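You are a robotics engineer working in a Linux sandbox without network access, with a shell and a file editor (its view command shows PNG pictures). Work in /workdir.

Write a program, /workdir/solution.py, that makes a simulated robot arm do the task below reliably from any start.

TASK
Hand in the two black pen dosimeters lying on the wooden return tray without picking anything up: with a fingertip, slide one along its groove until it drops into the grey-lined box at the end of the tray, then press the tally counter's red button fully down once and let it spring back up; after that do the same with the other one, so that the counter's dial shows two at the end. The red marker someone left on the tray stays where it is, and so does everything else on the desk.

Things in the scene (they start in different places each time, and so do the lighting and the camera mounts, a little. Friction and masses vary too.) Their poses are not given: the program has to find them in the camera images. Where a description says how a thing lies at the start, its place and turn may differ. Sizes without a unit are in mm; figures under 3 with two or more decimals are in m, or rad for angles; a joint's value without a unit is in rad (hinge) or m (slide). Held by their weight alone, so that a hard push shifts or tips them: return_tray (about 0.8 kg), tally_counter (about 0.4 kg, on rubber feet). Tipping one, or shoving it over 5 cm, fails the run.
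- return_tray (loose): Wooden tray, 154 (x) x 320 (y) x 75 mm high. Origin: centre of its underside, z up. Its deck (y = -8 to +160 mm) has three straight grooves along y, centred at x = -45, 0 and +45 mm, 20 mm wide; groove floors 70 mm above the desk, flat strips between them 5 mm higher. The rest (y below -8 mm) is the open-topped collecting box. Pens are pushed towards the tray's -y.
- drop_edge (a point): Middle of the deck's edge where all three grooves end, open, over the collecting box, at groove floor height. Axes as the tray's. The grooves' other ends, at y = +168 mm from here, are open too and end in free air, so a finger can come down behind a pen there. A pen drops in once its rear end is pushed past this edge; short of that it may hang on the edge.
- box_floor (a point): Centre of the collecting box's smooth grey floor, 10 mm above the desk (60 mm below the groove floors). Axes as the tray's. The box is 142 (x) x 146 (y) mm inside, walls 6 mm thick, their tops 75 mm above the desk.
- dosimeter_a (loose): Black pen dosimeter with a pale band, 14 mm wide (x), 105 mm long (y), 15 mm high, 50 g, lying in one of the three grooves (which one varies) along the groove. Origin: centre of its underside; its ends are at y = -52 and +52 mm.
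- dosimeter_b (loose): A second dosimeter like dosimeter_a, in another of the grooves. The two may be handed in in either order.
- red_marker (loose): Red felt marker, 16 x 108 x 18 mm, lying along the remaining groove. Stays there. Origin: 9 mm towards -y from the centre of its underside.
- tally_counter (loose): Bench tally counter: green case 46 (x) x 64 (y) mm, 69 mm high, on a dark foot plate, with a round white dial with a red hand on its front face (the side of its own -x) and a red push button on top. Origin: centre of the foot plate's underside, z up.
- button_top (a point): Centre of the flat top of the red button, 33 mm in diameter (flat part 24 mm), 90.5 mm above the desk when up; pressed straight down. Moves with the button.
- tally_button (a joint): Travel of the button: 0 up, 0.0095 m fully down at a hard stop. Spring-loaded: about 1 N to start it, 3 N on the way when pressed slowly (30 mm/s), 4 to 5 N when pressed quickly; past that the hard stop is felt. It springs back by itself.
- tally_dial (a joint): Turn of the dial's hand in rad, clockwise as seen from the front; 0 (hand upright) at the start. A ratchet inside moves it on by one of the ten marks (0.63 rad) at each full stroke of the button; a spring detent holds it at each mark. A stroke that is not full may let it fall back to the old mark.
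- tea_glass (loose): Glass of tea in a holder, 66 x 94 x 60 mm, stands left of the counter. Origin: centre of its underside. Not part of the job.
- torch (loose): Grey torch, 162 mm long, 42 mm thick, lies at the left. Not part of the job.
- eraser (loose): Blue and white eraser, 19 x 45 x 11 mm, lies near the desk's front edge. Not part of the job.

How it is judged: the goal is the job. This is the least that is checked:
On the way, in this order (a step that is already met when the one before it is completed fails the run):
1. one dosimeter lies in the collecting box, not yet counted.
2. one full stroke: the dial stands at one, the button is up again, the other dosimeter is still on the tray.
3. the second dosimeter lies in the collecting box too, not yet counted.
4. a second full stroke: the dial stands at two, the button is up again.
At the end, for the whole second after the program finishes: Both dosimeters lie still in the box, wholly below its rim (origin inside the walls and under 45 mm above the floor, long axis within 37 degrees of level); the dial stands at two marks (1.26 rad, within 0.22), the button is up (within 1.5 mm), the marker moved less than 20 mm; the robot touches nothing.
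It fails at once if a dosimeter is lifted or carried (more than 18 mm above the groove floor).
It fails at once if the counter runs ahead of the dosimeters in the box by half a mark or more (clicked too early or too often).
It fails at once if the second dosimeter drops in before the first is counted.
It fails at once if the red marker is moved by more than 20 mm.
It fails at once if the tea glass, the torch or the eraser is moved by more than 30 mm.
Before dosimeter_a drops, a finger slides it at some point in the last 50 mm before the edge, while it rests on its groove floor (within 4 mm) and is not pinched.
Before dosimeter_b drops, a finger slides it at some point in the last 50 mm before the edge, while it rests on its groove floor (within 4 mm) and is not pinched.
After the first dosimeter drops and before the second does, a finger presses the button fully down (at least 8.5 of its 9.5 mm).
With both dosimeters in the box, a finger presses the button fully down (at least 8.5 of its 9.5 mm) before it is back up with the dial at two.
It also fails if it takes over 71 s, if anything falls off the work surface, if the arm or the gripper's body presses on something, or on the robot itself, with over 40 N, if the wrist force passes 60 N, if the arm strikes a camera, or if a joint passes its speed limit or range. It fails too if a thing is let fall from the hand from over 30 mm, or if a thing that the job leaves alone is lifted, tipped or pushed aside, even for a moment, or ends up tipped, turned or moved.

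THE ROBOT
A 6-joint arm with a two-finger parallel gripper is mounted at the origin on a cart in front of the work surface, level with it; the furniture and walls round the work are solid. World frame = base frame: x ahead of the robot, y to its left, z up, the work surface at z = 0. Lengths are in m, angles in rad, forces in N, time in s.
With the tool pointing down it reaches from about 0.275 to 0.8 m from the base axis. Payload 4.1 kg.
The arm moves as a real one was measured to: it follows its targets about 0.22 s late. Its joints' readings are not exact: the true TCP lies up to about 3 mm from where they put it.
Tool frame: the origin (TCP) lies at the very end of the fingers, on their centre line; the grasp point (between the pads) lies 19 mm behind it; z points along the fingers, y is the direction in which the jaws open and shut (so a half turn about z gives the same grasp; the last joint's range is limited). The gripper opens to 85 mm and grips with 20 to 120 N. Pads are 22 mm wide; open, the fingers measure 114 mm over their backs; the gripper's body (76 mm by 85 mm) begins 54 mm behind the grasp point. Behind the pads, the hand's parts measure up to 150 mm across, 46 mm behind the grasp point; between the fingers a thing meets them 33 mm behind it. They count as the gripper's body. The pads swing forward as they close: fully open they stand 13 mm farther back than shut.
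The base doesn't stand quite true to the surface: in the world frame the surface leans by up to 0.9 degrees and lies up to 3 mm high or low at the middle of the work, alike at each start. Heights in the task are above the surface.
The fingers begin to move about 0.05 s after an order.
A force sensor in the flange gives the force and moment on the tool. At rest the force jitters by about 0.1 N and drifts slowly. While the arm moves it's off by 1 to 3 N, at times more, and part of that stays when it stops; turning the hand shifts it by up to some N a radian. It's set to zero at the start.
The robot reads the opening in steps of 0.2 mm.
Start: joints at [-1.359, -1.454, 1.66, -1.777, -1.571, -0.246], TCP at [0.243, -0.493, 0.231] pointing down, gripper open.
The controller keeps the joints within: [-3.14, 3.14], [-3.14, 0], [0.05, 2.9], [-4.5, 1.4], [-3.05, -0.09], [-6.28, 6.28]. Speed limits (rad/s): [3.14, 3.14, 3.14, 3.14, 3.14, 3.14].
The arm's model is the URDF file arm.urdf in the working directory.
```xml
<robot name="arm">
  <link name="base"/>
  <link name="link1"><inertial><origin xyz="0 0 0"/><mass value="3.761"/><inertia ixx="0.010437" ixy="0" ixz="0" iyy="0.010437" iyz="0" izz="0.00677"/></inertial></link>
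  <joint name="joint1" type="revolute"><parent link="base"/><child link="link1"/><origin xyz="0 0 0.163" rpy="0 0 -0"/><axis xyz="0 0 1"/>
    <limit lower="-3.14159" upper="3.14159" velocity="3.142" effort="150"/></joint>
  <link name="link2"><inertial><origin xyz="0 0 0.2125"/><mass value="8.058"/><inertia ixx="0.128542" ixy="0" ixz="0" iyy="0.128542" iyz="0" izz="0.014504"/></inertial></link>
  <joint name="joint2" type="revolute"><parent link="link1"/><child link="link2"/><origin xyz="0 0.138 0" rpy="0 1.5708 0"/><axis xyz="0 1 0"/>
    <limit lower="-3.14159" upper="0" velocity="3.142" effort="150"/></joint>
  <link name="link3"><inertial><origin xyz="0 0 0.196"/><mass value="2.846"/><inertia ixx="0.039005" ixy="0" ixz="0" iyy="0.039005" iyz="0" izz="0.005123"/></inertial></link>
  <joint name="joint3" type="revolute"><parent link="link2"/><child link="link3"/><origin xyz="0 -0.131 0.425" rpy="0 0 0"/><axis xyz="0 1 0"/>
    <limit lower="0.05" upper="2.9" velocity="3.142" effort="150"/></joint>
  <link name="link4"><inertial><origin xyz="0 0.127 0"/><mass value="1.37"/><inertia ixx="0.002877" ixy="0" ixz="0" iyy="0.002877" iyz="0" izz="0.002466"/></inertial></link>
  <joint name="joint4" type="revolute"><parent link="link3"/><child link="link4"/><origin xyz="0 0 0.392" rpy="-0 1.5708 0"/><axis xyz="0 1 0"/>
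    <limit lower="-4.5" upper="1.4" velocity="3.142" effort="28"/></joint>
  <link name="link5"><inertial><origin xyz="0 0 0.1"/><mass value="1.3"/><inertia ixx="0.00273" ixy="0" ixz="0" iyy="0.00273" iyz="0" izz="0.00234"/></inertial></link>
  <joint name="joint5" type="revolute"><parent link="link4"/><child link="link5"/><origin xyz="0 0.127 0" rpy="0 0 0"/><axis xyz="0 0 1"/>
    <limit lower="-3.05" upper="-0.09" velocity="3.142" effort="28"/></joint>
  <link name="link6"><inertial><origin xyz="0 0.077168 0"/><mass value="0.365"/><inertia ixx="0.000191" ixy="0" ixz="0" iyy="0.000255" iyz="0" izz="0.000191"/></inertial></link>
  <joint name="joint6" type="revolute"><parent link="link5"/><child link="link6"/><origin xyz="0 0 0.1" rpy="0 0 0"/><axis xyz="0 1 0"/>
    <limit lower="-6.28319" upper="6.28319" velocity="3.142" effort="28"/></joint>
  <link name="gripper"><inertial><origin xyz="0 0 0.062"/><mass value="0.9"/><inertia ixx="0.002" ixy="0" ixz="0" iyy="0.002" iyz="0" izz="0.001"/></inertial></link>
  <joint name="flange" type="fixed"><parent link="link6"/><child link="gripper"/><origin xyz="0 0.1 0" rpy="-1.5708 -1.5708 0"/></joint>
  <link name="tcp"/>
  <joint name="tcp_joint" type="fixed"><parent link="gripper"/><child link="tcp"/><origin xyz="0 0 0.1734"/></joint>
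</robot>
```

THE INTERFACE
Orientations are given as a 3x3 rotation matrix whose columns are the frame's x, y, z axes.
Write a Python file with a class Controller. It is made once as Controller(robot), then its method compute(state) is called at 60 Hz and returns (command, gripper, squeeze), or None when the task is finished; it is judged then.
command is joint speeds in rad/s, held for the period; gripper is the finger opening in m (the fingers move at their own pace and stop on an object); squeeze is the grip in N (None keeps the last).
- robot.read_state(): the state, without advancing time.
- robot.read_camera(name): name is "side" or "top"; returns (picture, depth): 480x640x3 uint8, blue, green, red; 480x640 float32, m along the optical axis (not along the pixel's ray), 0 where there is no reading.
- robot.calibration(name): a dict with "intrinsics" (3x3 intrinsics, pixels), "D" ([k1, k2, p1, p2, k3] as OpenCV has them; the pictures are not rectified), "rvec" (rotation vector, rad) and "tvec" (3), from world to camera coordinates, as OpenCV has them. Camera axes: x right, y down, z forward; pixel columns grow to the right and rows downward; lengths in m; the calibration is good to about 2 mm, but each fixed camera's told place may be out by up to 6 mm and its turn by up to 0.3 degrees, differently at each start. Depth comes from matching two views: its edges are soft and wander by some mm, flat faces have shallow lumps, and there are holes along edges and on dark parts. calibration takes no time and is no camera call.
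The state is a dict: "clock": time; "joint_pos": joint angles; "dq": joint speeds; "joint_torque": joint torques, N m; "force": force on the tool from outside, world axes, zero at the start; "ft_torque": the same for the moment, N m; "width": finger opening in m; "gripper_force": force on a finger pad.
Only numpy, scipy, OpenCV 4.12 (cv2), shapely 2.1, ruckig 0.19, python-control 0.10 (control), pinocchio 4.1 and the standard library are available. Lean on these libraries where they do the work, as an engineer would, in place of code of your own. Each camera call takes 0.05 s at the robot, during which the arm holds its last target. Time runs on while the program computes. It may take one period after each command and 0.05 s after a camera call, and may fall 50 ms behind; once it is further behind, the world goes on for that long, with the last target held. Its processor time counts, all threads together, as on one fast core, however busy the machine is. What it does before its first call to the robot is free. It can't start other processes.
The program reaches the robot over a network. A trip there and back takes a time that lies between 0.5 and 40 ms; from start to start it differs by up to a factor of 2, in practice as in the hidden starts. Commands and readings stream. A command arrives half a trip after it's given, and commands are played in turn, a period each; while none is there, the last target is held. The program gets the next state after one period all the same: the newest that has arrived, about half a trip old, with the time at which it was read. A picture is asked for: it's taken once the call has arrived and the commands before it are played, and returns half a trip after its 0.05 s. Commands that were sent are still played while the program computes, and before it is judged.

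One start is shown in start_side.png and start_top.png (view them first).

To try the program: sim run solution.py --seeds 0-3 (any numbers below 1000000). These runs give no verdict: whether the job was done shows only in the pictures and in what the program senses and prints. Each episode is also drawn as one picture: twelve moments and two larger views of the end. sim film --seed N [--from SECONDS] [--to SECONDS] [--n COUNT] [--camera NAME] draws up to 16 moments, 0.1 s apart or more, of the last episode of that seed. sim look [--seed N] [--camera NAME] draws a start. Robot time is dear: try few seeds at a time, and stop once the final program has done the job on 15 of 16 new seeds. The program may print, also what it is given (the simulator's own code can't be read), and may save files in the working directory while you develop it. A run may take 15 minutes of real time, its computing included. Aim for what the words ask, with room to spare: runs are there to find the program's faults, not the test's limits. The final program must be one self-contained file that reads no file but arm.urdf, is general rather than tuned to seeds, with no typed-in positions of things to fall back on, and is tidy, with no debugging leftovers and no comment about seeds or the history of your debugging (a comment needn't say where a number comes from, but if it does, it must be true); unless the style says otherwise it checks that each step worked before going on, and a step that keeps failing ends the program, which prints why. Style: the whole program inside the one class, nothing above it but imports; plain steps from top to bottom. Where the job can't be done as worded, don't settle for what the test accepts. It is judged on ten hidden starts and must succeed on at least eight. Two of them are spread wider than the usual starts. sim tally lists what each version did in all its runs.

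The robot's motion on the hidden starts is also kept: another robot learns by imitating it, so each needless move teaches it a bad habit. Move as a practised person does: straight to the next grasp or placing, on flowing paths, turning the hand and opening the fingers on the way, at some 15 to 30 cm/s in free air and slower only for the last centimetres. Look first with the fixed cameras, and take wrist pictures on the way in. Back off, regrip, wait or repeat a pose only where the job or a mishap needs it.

View /workdir/start_side.png

View /workdir/start_top.png

```bash
cd /workdir; ls -la; sim --help; cat arm.urdf | head -50; nproc; python3 -V
```

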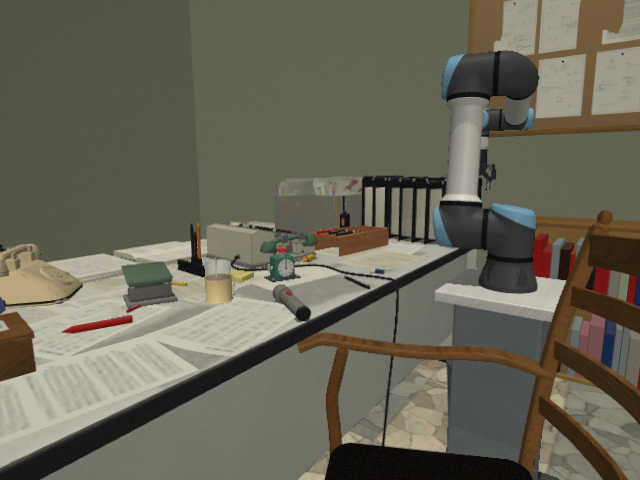

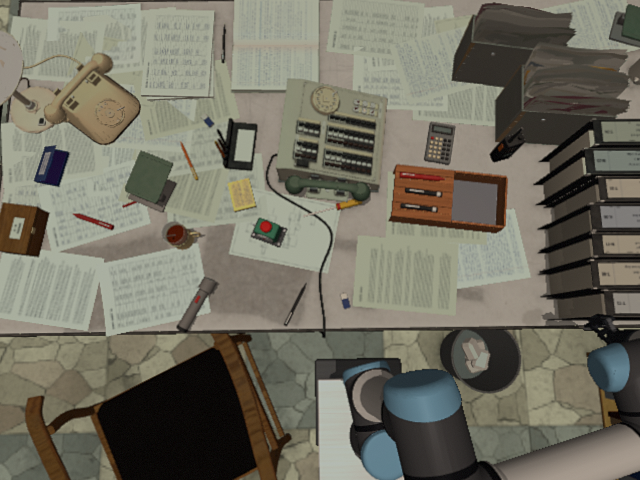

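```text
total 868
drwxr-xr-x  3 agent agent   4096 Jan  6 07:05 .
drwxr-xr-x 23 root  root    4096 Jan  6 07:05 ..
-rw-r--r--  1 agent agent   2853 Jan  1  1970 arm.urdf
drwxr-xr-x  2 agent agent   4096 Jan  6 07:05 pics
-rw-r--r--  1 agent agent 430881 Jan  1  1970 start_side.png
-rw-r--r--  1 agent agent 434838 Jan  1  1970 start_top.png
usage: sim [-h] {run,look,film,tally} ...

positional arguments:
  {run,look,film,tally}

options:
  -h, --help            show this help message and exit
<robot name="arm">
  <link name="base"/>
  <link name="link1"><inertial><origin xyz="0 0 0"/><mass value="3.761"/><inertia ixx="0.010437" ixy="0" ixz="0" iyy="0.010437" iyz="0" izz="0.00677"/></inertial></link>
  <joint name="joint1" type="revolute"><parent link="base"/><child link="link1"/><origin xyz="0 0 0.163" rpy="0 0 -0"/><axis xyz="0 0 1"/>
    <limit lower="-3.14159" upper="3.14159" velocity="3.142" effort="150"/></joint>
  <link name="link2"><inertial><origin xyz="0 0 0.2125"/><mass value="8.058"/><inertia ixx="0.128542" ixy="0" ixz="0" iyy="0.128542" iyz="0" izz="0.014504"/></inertial></link>
  <joint name="joint2" type="revolute"><parent link="link1"/><child link="link2"/><origin xyz="0 0.138 0" rpy="0 1.5708 0"/><axis xyz="0 1 0"/>
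    <limit lower="-3.14159" upper="0" velocity="3.142" effort="150"/></joint>
  <link name="link3"><inertial><origin xyz="0 0 0.196"/><mass value="2.846"/><inertia ixx="0.039005" ixy="0" ixz="0" iyy="0.039005" iyz="0" izz="0.005123"/></inertial></link>
  <joint name="joint3" type="revolute"><parent link="link2"/><child link="link3"/><origin xyz="0 -0.131 0.425" rpy="0 0 0"/><axis xyz="0 1 0"/>
    <limit lower="0.05" upper="2.9" velocity="3.142" effort="150"/></joint>
  <link name="link4"><inertial><origin xyz="0 0.127 0"/><mass value="1.37"/><inertia ixx="0.002877" ixy="0" ixz="0" iyy="0.002877" iyz="0" izz="0.002466"/></inertial></link>
  <joint name="joint4" type="revolute"><parent link="link3"/><child link="link4"/><origin xyz="0 0 0.392" rpy="-0 1.5708 0"/><axis xyz="0 1 0"/>
    <limit lower="-4.5" upper="1.4" velocity="3.142" effort="28"/></joint>
  <link name="link5"><inertial><origin xyz="0 0 0.1"/><mass value="1.3"/><inertia ixx="0.00273" ixy="0" ixz="0" iyy="0.00273" iyz="0" izz="0.00234"/></inertial></link>
  <joint name="joint5" type="revolute"><parent link="link4"/><child link="link5"/><origin xyz="0 0.127 0" rpy="0 0 0"/><axis xyz="0 0 1"/>
    <limit lower="-3.05" upper="-0.09" velocity="3.142" effort="28"/></joint>
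  <link name="link6"><inertial><origin xyz="0 0.077168 0"/><mass value="0.365"/><inertia ixx="0.000191" ixy="0" ixz="0" iyy="0.000255" iyz="0" izz="0.000191"/></inertial></link>
  <joint name="joint6" type="revolute"><parent link="link5"/><child link="link6"/><origin xyz="0 0 0.1" rpy="0 0 0"/><axis xyz="0 1 0"/>
    <limit lower="-6.28319" upper="6.28319" velocity="3.142" effort="28"/></joint>
  <link name="gripper"><inertial><origin xyz="0 0 0.062"/><mass value="0.9"/><inertia ixx="0.002" ixy="0" ixz="0" iyy="0.002" iyz="0" izz="0.001"/></inertial></link>
  <joint name="flange" type="fixed"><parent link="link6"/><child link="gripper"/><origin xyz="0 0.1 0" rpy="-1.5708 -1.5708 0"/></joint>
  <link name="tcp"/>
  <joint name="tcp_joint" type="fixed"><parent link="gripper"/><child link="tcp"/><origin xyz="0 0 0.1734"/></joint>
</robot>4
Python 3.13.15
```

```bash
cd /workdir; sim run --help; sim look --help; sim film --help; sim tally; ls pics
```

```bash
cd /workdir; python3 -c "
import cv2
a=cv2.imread('start_top.png');cv2.imwrite('pics/z.png',cv2.resize(a[130:290,230:530],None,fx=4,fy=4,interpolation=cv2.INTER_CUBIC))"
```

View /workdir/pics/z.png

```text
usage: sim run [-h] [--seeds SEEDS] [--film] program

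positional arguments:
  program

options:
  -h, --help     show this help message and exit
  --seeds SEEDS
  --film
usage: sim look [-h] [--seed SEED] [--camera CAMERA]

options:
  -h, --help       show this help message and exit
  --seed SEED
  --camera CAMERA
usage: sim film [-h] [--seed SEED] [--from START] [--to STOP] [--n N]
                [--camera CAMERA]

options:
  -h, --help       show this help message and exit
  --seed SEED
  --from START
  --to STOP
  --n N
  --camera CAMERA
no runs yet
```

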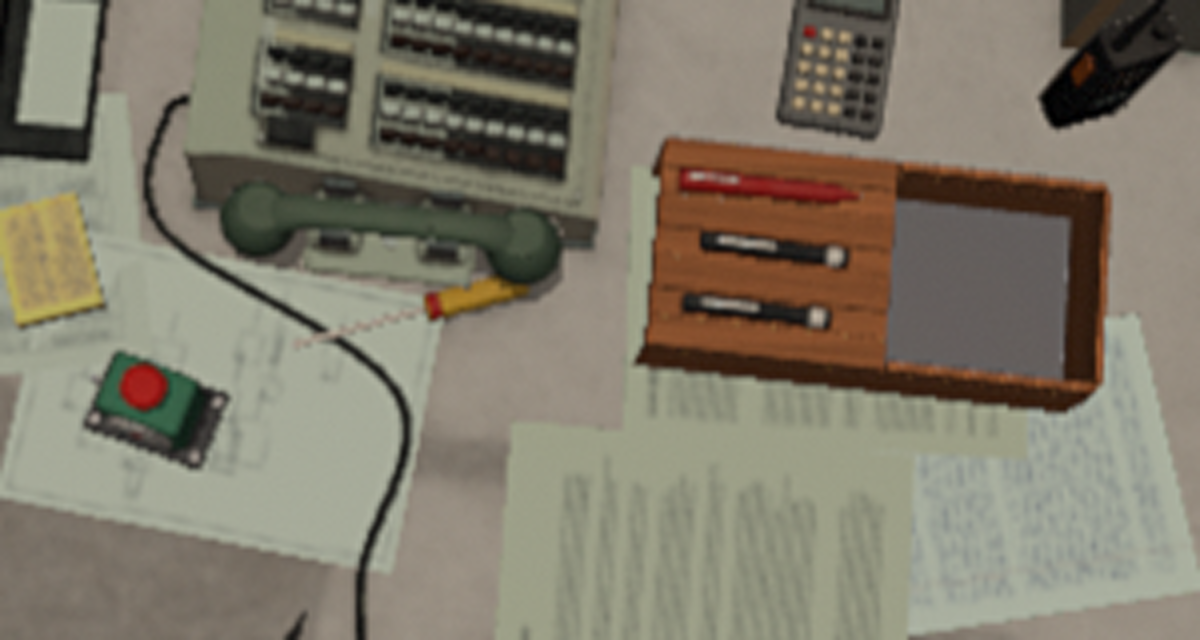

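```bash
cd /workdir; mkdir -p data; cat > cap.py <<'E'
import numpy as np, pickle, time, os
class Controller:
    def __init__(s, robot):
        s.r=robot
    def compute(s, st):
        d={'state':st}
        for n in ('top','side'):
            d[n]=[s.r.read_camera(n) for _ in range(3)]
            d[n+'_cal']=s.r.calibration(n)
        k=len(os.listdir('data'))
        pickle.dump(d,open(f'data/c_{time.time_ns()}.pkl','wb'))
        print(st, d['top_cal'], d['side_cal'])
        return None
E
time sim run cap.py --seeds 0-9 | cut -c1-600 | head -80; ls data pics
```

```text
seed 0: ran (1.78 s)
  peaks (forces smoothed over 0.04 s; joint_speed as a share of its limit): {'wrist_N': 0.03, 'joint_speed': 0.0}
  printed:
    {'clock': 0.0, 'joint_pos': array([-1.359108, -1.4535  ,  1.66002 , -1.777296, -1.5708  , -0.24612 ]), 'dq': array([ 0.00165917, -0.00065459, -0.00309539, -0.00092867, -0.00218576,
           -0.0001647 ]), 'joint_torque': array([-1.78904793e-01, -2.79450321e+01, -2.26479931e+01, -2.56282588e+00,
           -2.23374247e-02,  1.96393643e-02]), 'force': array([0., 0., 0.]), 'ft_torque': array([-2.76109733e-05, -3.88495216e-04,  2.35004796e-04]), 'gripper_force': 0.0, 'width': 0.085478} {'intrinsics': array([[472.43567797,   0.        , 323.16716647],
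           [  0.        , 472.43567797, 243.04738233],
           [  0.        ,   0.        ,   1.        ]]), 'D': array([0.0153165, 0.       , 0.       , 0.       , 0.       ]), 'rvec': array([ 2.12796675, -2.12231578,  0.1968602 ]), 'tvec': array([0.14313741, 0.52813685, 1.29923459])} {'intrinsics': array([[408.73264893,   0.        , 324.31724146],
           [  0.        , 408.73264893, 237.98578861],
           [  0.        ,   0.        ,   1.        ]]), 'D': array([-0.01549446,  0.        ,  0.        ,  0.        ,  0.        ]), 'rvec': array([ 0.60767726, -2.05202189,  1.71758384]), 'tvec': array([0.48302364, 0.09724135, 1.165957  ])}
seed 1: ran (1.75 s)
  peaks (forces smoothed over 0.04 s; joint_speed as a share of its limit): {'wrist_N': 0.03, 'joint_speed': 0.0}
  printed:
    {'clock': 0.0, 'joint_pos': array([-1.359096, -1.4535  ,  1.659996, -1.777308, -1.5708  , -0.246096]), 'dq': array([-0.00025896,  0.00069756, -0.00268629,  0.00011031,  0.00315181,
            0.00225554]), 'joint_torque': array([ -0.16827052, -28.0093375 , -22.62372203,  -2.55554322,
             0.03185245,   0.04569042]), 'force': array([0., 0., 0.]), 'ft_torque': array([0.00450288, 0.00300175, 0.00169673]), 'gripper_force': 0.0, 'width': 0.085478} {'intrinsics': array([[472.43567797,   0.        , 323.16716647],
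           [  0.        , 472.43567797, 243.04738233],
           [  0.        ,   0.        ,   1.        ]]), 'D': array([0.0153165, 0.       , 0.       , 0.       , 0.       ]), 'rvec': array([ 2.11952108, -2.16008298,  0.17512143]), 'tvec': array([0.13670553, 0.49234225, 1.30801369])} {'intrinsics': array([[408.73264893,   0.        , 324.31724146],
           [  0.        , 408.73264893, 237.98578861],
           [  0.        ,   0.        ,   1.        ]]), 'D': array([-0.01549446,  0.        ,  0.        ,  0.        ,  0.        ]), 'rvec': array([ 0.60603289, -2.08774327,  1.71081   ]), 'tvec': array([0.47801527, 0.09605422, 1.17606334])}
seed 2: ran (1.74 s)
  peaks (forces smoothed over 0.04 s; joint_speed as a share of its limit): {'wrist_N': 0.03, 'joint_speed': 0.0}
  printed:
    {'clock': 0.0, 'joint_pos': array([-1.359084, -1.4535  ,  1.660008, -1.777296, -1.570812, -0.246084]), 'dq': array([-0.00060486, -0.00103424,  0.00144623,  0.00122654,  0.00180778,
           -0.00220427]), 'joint_torque': array([-1.78728625e-01, -2.80525643e+01, -2.26499095e+01, -2.56380348e+00,
           -1.78877089e-02, -3.53006520e-02]), 'force': array([0., 0., 0.]), 'ft_torque': array([-6.91243239e-05,  6.54170154e-04,  4.93305430e-04]), 'gripper_force': 0.0, 'width': 0.085478} {'intrinsics': array([[472.43567797,   0.        , 323.16716647],
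           [  0.        , 472.43567797, 243.04738233],
           [  0.        ,   0.        ,   1.        ]]), 'D': array([0.0153165, 0.       , 0.       , 0.       , 0.       ]), 'rvec': array([ 2.09234261, -2.15574908,  0.18385161]), 'tvec': array([0.1477472 , 0.5080354 , 1.32741069])} {'intrinsics': array([[408.73264893,   0.        , 324.31724146],
           [  0.        , 408.73264893, 237.98578861],
           [  0.        ,   0.        ,   1.        ]]), 'D': array([-0.01549446,  0.        ,  0.        ,  0.        ,  0.        ]), 'rvec': array([ 0.60843691, -2.0518174 ,  1.69942006]), 'tvec': array([0.51501951, 0.10442663, 1.15199135])}
seed 3: ran (1.72 s)
  peaks (forces smoothed over 0.04 s; joint_speed as a share of its limit): {'wrist_N': 0.03, 'joint_speed': 0.0}
  printed:
    {'clock': 0.0, 'joint_pos': array([-1.359096, -1.4535  ,  1.659996, -1.777296, -1.570788, -0.246096]), 'dq': array([-1.06166267e-03,  1.59449419e-03, -1.41030753e-05,  1.77868488e-03,
           -4.20892391e-04, -1.55289292e-03]), 'joint_torque': array([-2.19772581e-01, -2.81251896e+01, -2.26609574e+01, -2.50878662e+00,
            5.25323894e-03, -7.00870927e-03]), 'force': array([0., 0., 0.]), 'ft_torque': array([-0.00354487,  0.00055522,  0.00270234]), 'gripper_force': 0.0, 'width': 0.085478} {'intrinsics': array([[472.43567797,   0.        , 323.16716647],
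           [  0.        , 472.43567797, 243.04738233],
           [  0.        ,   0.        ,   1.        ]]), 'D': array([0.0153165, 0.       , 0.       , 0.       , 0.       ]), 'rvec': array([ 2.11822434, -2.14560828,  0.17255309]), 'tvec': array([0.13857963, 0.50766696, 1.32643821])} {'intrinsics': array([[408.73264893,   0.        , 324.31724146],
           [  0.        , 408.73264893, 237.98578861],
           [  0.        ,   0.        ,   1.        ]]), 'D': array([-0.01549446,  0.        ,  0.        ,  0.        ,  0.        ]), 'rvec': array([ 0.68117202, -2.05409833,  1.7200963 ]), 'tvec': array([0.49710052, 0.12043131, 1.15934038])}
seed 4: ran (1.77 s)
  peaks (forces smoothed over 0.04 s; joint_speed as a share of its limit): {'wrist_N': 0.03, 'joint_speed': 0.0}
  printed:
    {'clock': 0.0, 'joint_pos': array([-1.359096, -1.4535  ,  1.660008, -1.777296, -1.5708  , -0.246096]), 'dq': array([-3.10358392e-05,  8.65430308e-04, -1.10662142e-03, -1.01237620e-03,
           -1.15316775e-03,  4.95105407e-04]), 'joint_torque': array([-1.87280836e-01, -2.80906132e+01, -2.26611770e+01, -2.54435650e+00,
           -6.17438441e-02, -2.68114524e-02]), 'force': array([0., 0., 0.]), 'ft_torque': array([ 0.00062883, -0.00117612,  0.00550369]), 'gripper_force': 0.0, 'width': 0.085478} {'intrinsics': array([[472.43567797,   0.        , 323.16716647],
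           [  0.        , 472.43567797, 243.04738233],
           [  0.        ,   0.        ,   1.        ]]), 'D': array([0.0153165, 0.       , 0.       , 0.       , 0.       ]), 'rvec': array([ 2.09122162, -2.16013682,  0.20328109]), 'tvec': array([0.13942496, 0.52641648, 1.29110021])} {'intrinsics': array([[408.73264893,   0.        , 324.31724146],
           [  0.        , 408.73264893, 237.98578861],
           [  0.        ,   0.        ,   1.        ]]), 'D': array([-0.01549446,  0.        ,  0.        ,  0.        ,  0.        ]), 'rvec': array([ 0.66071767, -2.05764239,  1.73202371]), 'tvec': array([0.49138389, 0.13268747, 1.1705579 ])}
seed 5: ran (1.74 s)
  peaks (forces smoothed over 0.04 s; joint_speed as a share of its limit): {'wrist_N': 0.03, 'joint_speed': 0.0}
  printed:
    {'clock': 0.0, 'joint_pos': array([-1.359096, -1.4535  ,  1.660008, -1.77732 , -1.570788, -0.246108]), 'dq': array([ 0.00102584,  0.00313598, -0.00166995, -0.00224994,  0.00098195,
           -0.00020831]), 'joint_torque': array([-1.82430179e-01, -2.81804913e+01, -2.27102951e+01, -2.52175403e+00,
           -7.49056426e-02,  2.28544370e-02]), 'force': array([0., 0., 0.]), 'ft_torque': array([-0.0052967 , -0.00186291, -0.00045188]), 'gripper_force': 0.0, 'width': 0.085478} {'intrinsics': array([[472.43567797,   0.        , 323.16716647],
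           [  0.        , 472.43567797, 243.04738233],
           [  0.        ,   0.        ,   1.        ]]), 'D': array([0.0153165, 0.       , 0.       , 0.       , 0.       ]), 'rvec': array([ 2.10025572, -2.14210896,  0.20468719]), 'tvec': array([0.13902974, 0.51542891, 1.32171502])} {'intrinsics': array([[408.73264893,   0.        , 324.31724146],
           [  0.        , 408.73264893, 237.98578861],
           [  0.        ,   0.        ,   1.        ]]), 'D': array([-0.01549446,  0.        ,  0.        ,  0.        ,  0.        ]), 'rvec': array([ 0.60161043, -2.06684253,  1.70256845]), 'tvec': array([0.50151549, 0.09004793, 1.15016798])}
seed 6: ran (1.78 s)
  peaks (forces smoothed over 0.04 s; joint_speed as a share of its limit): {'wrist_N': 0.03, 'joint_speed': 0.0}
  printed:
    {'clock': 0.0, 'joint_pos': array([-1.359108, -1.453512,  1.660008, -1.777308, -1.570812, -0.246084]), 'dq': array([-0.00122738,  0.00260007, -0.00011331, -0.00123139, -0.00076156,
            0.00070204]), 'joint_torque': array([-2.02529813e-01, -2.80957891e+01, -2.26531541e+01, -2.49840085e+00,
            2.90443608e-02,  2.19520070e-02]), 'force': array([0., 0., 0.]), 'ft_torque': array([ 0.00065513, -0.00354464,  0.00244416]), 'gripper_force': 0.0, 'width': 0.085478} {'intrinsics': array([[472.43567797,   0.        , 323.16716647],
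           [  0.        , 472.43567797, 243.04738233],
           [  0.        ,   0.        ,   1.        ]]), 'D': array([0.0153165, 0.       , 0.       , 0.       , 0.       ]), 'rvec': array([ 2.15217083, -2.10231149,  0.18306654]), 'tvec': array([0.1107878 , 0.50793424, 1.32804066])} {'intrinsics': array([[408.73264893,   0.        , 324.31724146],
           [  0.        , 408.73264893, 237.98578861],
           [  0.        ,   0.        ,   1.        ]]), 'D': array([-0.01549446,  0.        ,  0.        ,  0.        ,  0.        ]), 'rvec': array([ 0.64474967, -2.06468978,  1.69915281]), 'tvec': array([0.49610792, 0.10591273, 1.16046274])}
seed 7: ran (1.72 s)
  peaks (forces smoothed over 0.04 s; joint_speed as a share of its limit): {'wrist_N': 0.03, 'joint_speed': 0.0}
  printed:
    {'clock': 0.0, 'joint_pos': array([-1.359108, -1.453488,  1.659996, -1.77732 , -1.5708  , -0.246108]), 'dq': array([-0.00083397,  0.00031338, -0.0001711 ,  0.00047555,  0.00242706,
           -0.00176805]), 'joint_torque': array([ -0.18855419, -28.04049967, -22.69290175,  -2.4516336 ,
            -0.0554633 ,  -0.06817414]), 'force': array([0., 0., 0.]), 'ft_torque': array([ 0.00417709, -0.00145596, -0.00385672]), 'gripper_force': 0.0, 'width': 0.085478} {'intrinsics': array([[472.43567797,   0.        , 323.16716647],
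           [  0.        , 472.43567797, 243.04738233],
           [  0.        ,   0.        ,   1.        ]]), 'D': array([0.0153165, 0.       , 0.       , 0.       , 0.       ]), 'rvec': array([ 2.13017875, -2.15982462,  0.20654775]), 'tvec': array([0.11575813, 0.50440437, 1.30326355])} {'intrinsics': array([[408.73264893,   0.        , 324.31724146],
           [  0.        , 408.73264893, 237.98578861],
           [  0.        ,   0.        ,   1.        ]]), 'D': array([-0.01549446,  0.        ,  0.        ,  0.        ,  0.        ]), 'rvec': array([ 0.66086984, -2.03490275,  1.73903927]), 'tvec': array([0.48532083, 0.12399201, 1.14084128])}
data:
c_1799219162604702562.pkl
c_1799219162620072321.pkl
c_1799219162671796498.pkl
c_1799219162685917747.pkl
c_1799219172304800454.pkl
c_1799219172330381262.pkl
c_1799219172610756256.pkl
c_1799219173231164989.pkl
c_1799219179772448999.pkl
c_1799219179772835059.pkl

pics:
z.png

real	0m26.707s
user	0m0.021s
sys	0m0.013s
```

```bash
cd /workdir; cat > off.py <<'E'
import numpy as np, cv2, pickle, glob
files=sorted(glob.glob('data/c_*.pkl'))
def load(i): return pickle.load(open(files[i],'rb'))
def cloud(depth,cal):
    u,v=np.meshgrid(np.arange(640.),np.arange(480.))
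    n=cv2.undistortPoints(np.stack([u,v],-1).reshape(-1,1,2),cal['intrinsics'],cal['D']).reshape(480,640,2)
    R=cv2.Rodrigues(cal['rvec'])[0]
    P=np.dstack([n,np.ones((480,640))])*depth[...,None]
    return (P-cal['tvec'])@R
def ortho(img,cal,z,x0=.25,x1=.85,y0=-.55,y1=.45,res=.001):
    X,Y=np.meshgrid(np.arange(x1,x0,-res),np.arange(y1,y0,-res),indexing='ij')
    p=cv2.projectPoints(np.stack([X,Y,X*0+z],-1).reshape(-1,3),cal['rvec'],cal['tvec'],cal['intrinsics'],cal['D'])[0].reshape(*X.shape,2).astype('f4')
    return cv2.remap(img,p[...,0],p[...,1],cv2.INTER_LINEAR)
E
python3 -c "
from off import *
ims=[]
for i in range(10):
    d=load(i); ims.append(cv2.resize(d['top'][0][0][90:330,160:600],None,fx=1.4,fy=1.4))
    c=d['top_cal'];print(-cv2.Rodrigues(c['rvec'])[0].T@c['tvec'], -cv2.Rodrigues(d['side_cal']['rvec'])[0].T@d['side_cal']['tvec'])
ims+=[ims[0]*0]*2
cv2.imwrite('pics/all.png',np.vstack([np.hstack(ims[k*3:k*3+3]) for k in range(4)]))
d=load(0)
P=cloud(d['top'][0][1],d['top_cal'])
h=cv2.applyColorMap(np.clip(P[...,2]/.15*255+20,0,255).astype('u1'),cv2.COLORMAP_TURBO);h[d['top'][0][1]==0]=0
cv2.imwrite('pics/h.png',np.vstack([cv2.resize(a[110:300,200:580],None,fx=3.5,fy=3.5,interpolation=0) for a in (h,d['top'][0][0])]))
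print(np.std(d['top'][0][1][200:220,460:480]-d['top'][1][1][200:220,460:480]),np.std(d['top'][0][0][200:220,460:480]*1.-d['top'][1][0][200:220,460:480]))
"
```

View /workdir/pics/all.png

View /workdir/pics/h.png

```text
[0.26674964 0.12671491 1.39811884] [-0.21837619  1.20479597  0.32250987]
[0.28069791 0.1342828  1.36936698] [-0.22349269  1.20984125  0.32739142]
[0.28088734 0.14496664 1.37386839] [-0.24089712  1.20488465  0.30404768]
[0.28203835 0.12629635 1.39315181] [-0.24139765  1.20234434  0.31902663]
[0.28291393 0.13249463 1.36597887] [-0.23447955  1.21111087  0.32787146]
[0.25710445 0.13263418 1.39579092] [-0.21242921  1.19966844  0.31334048]
[0.26487753 0.11390915 1.39672034] [-0.23823442  1.1997877   0.32828063]
[0.28204285 0.14321333 1.36611177] [-0.23905348  1.18587751  0.29829034]
[0.25472697 0.12784839 1.39301159] [-0.22217527  1.18513921  0.31108262]
[0.25603835 0.13909974 1.3876484 ] [-0.21252904  1.2129597   0.32127438]
0.12333271 0.9839796604718118
```

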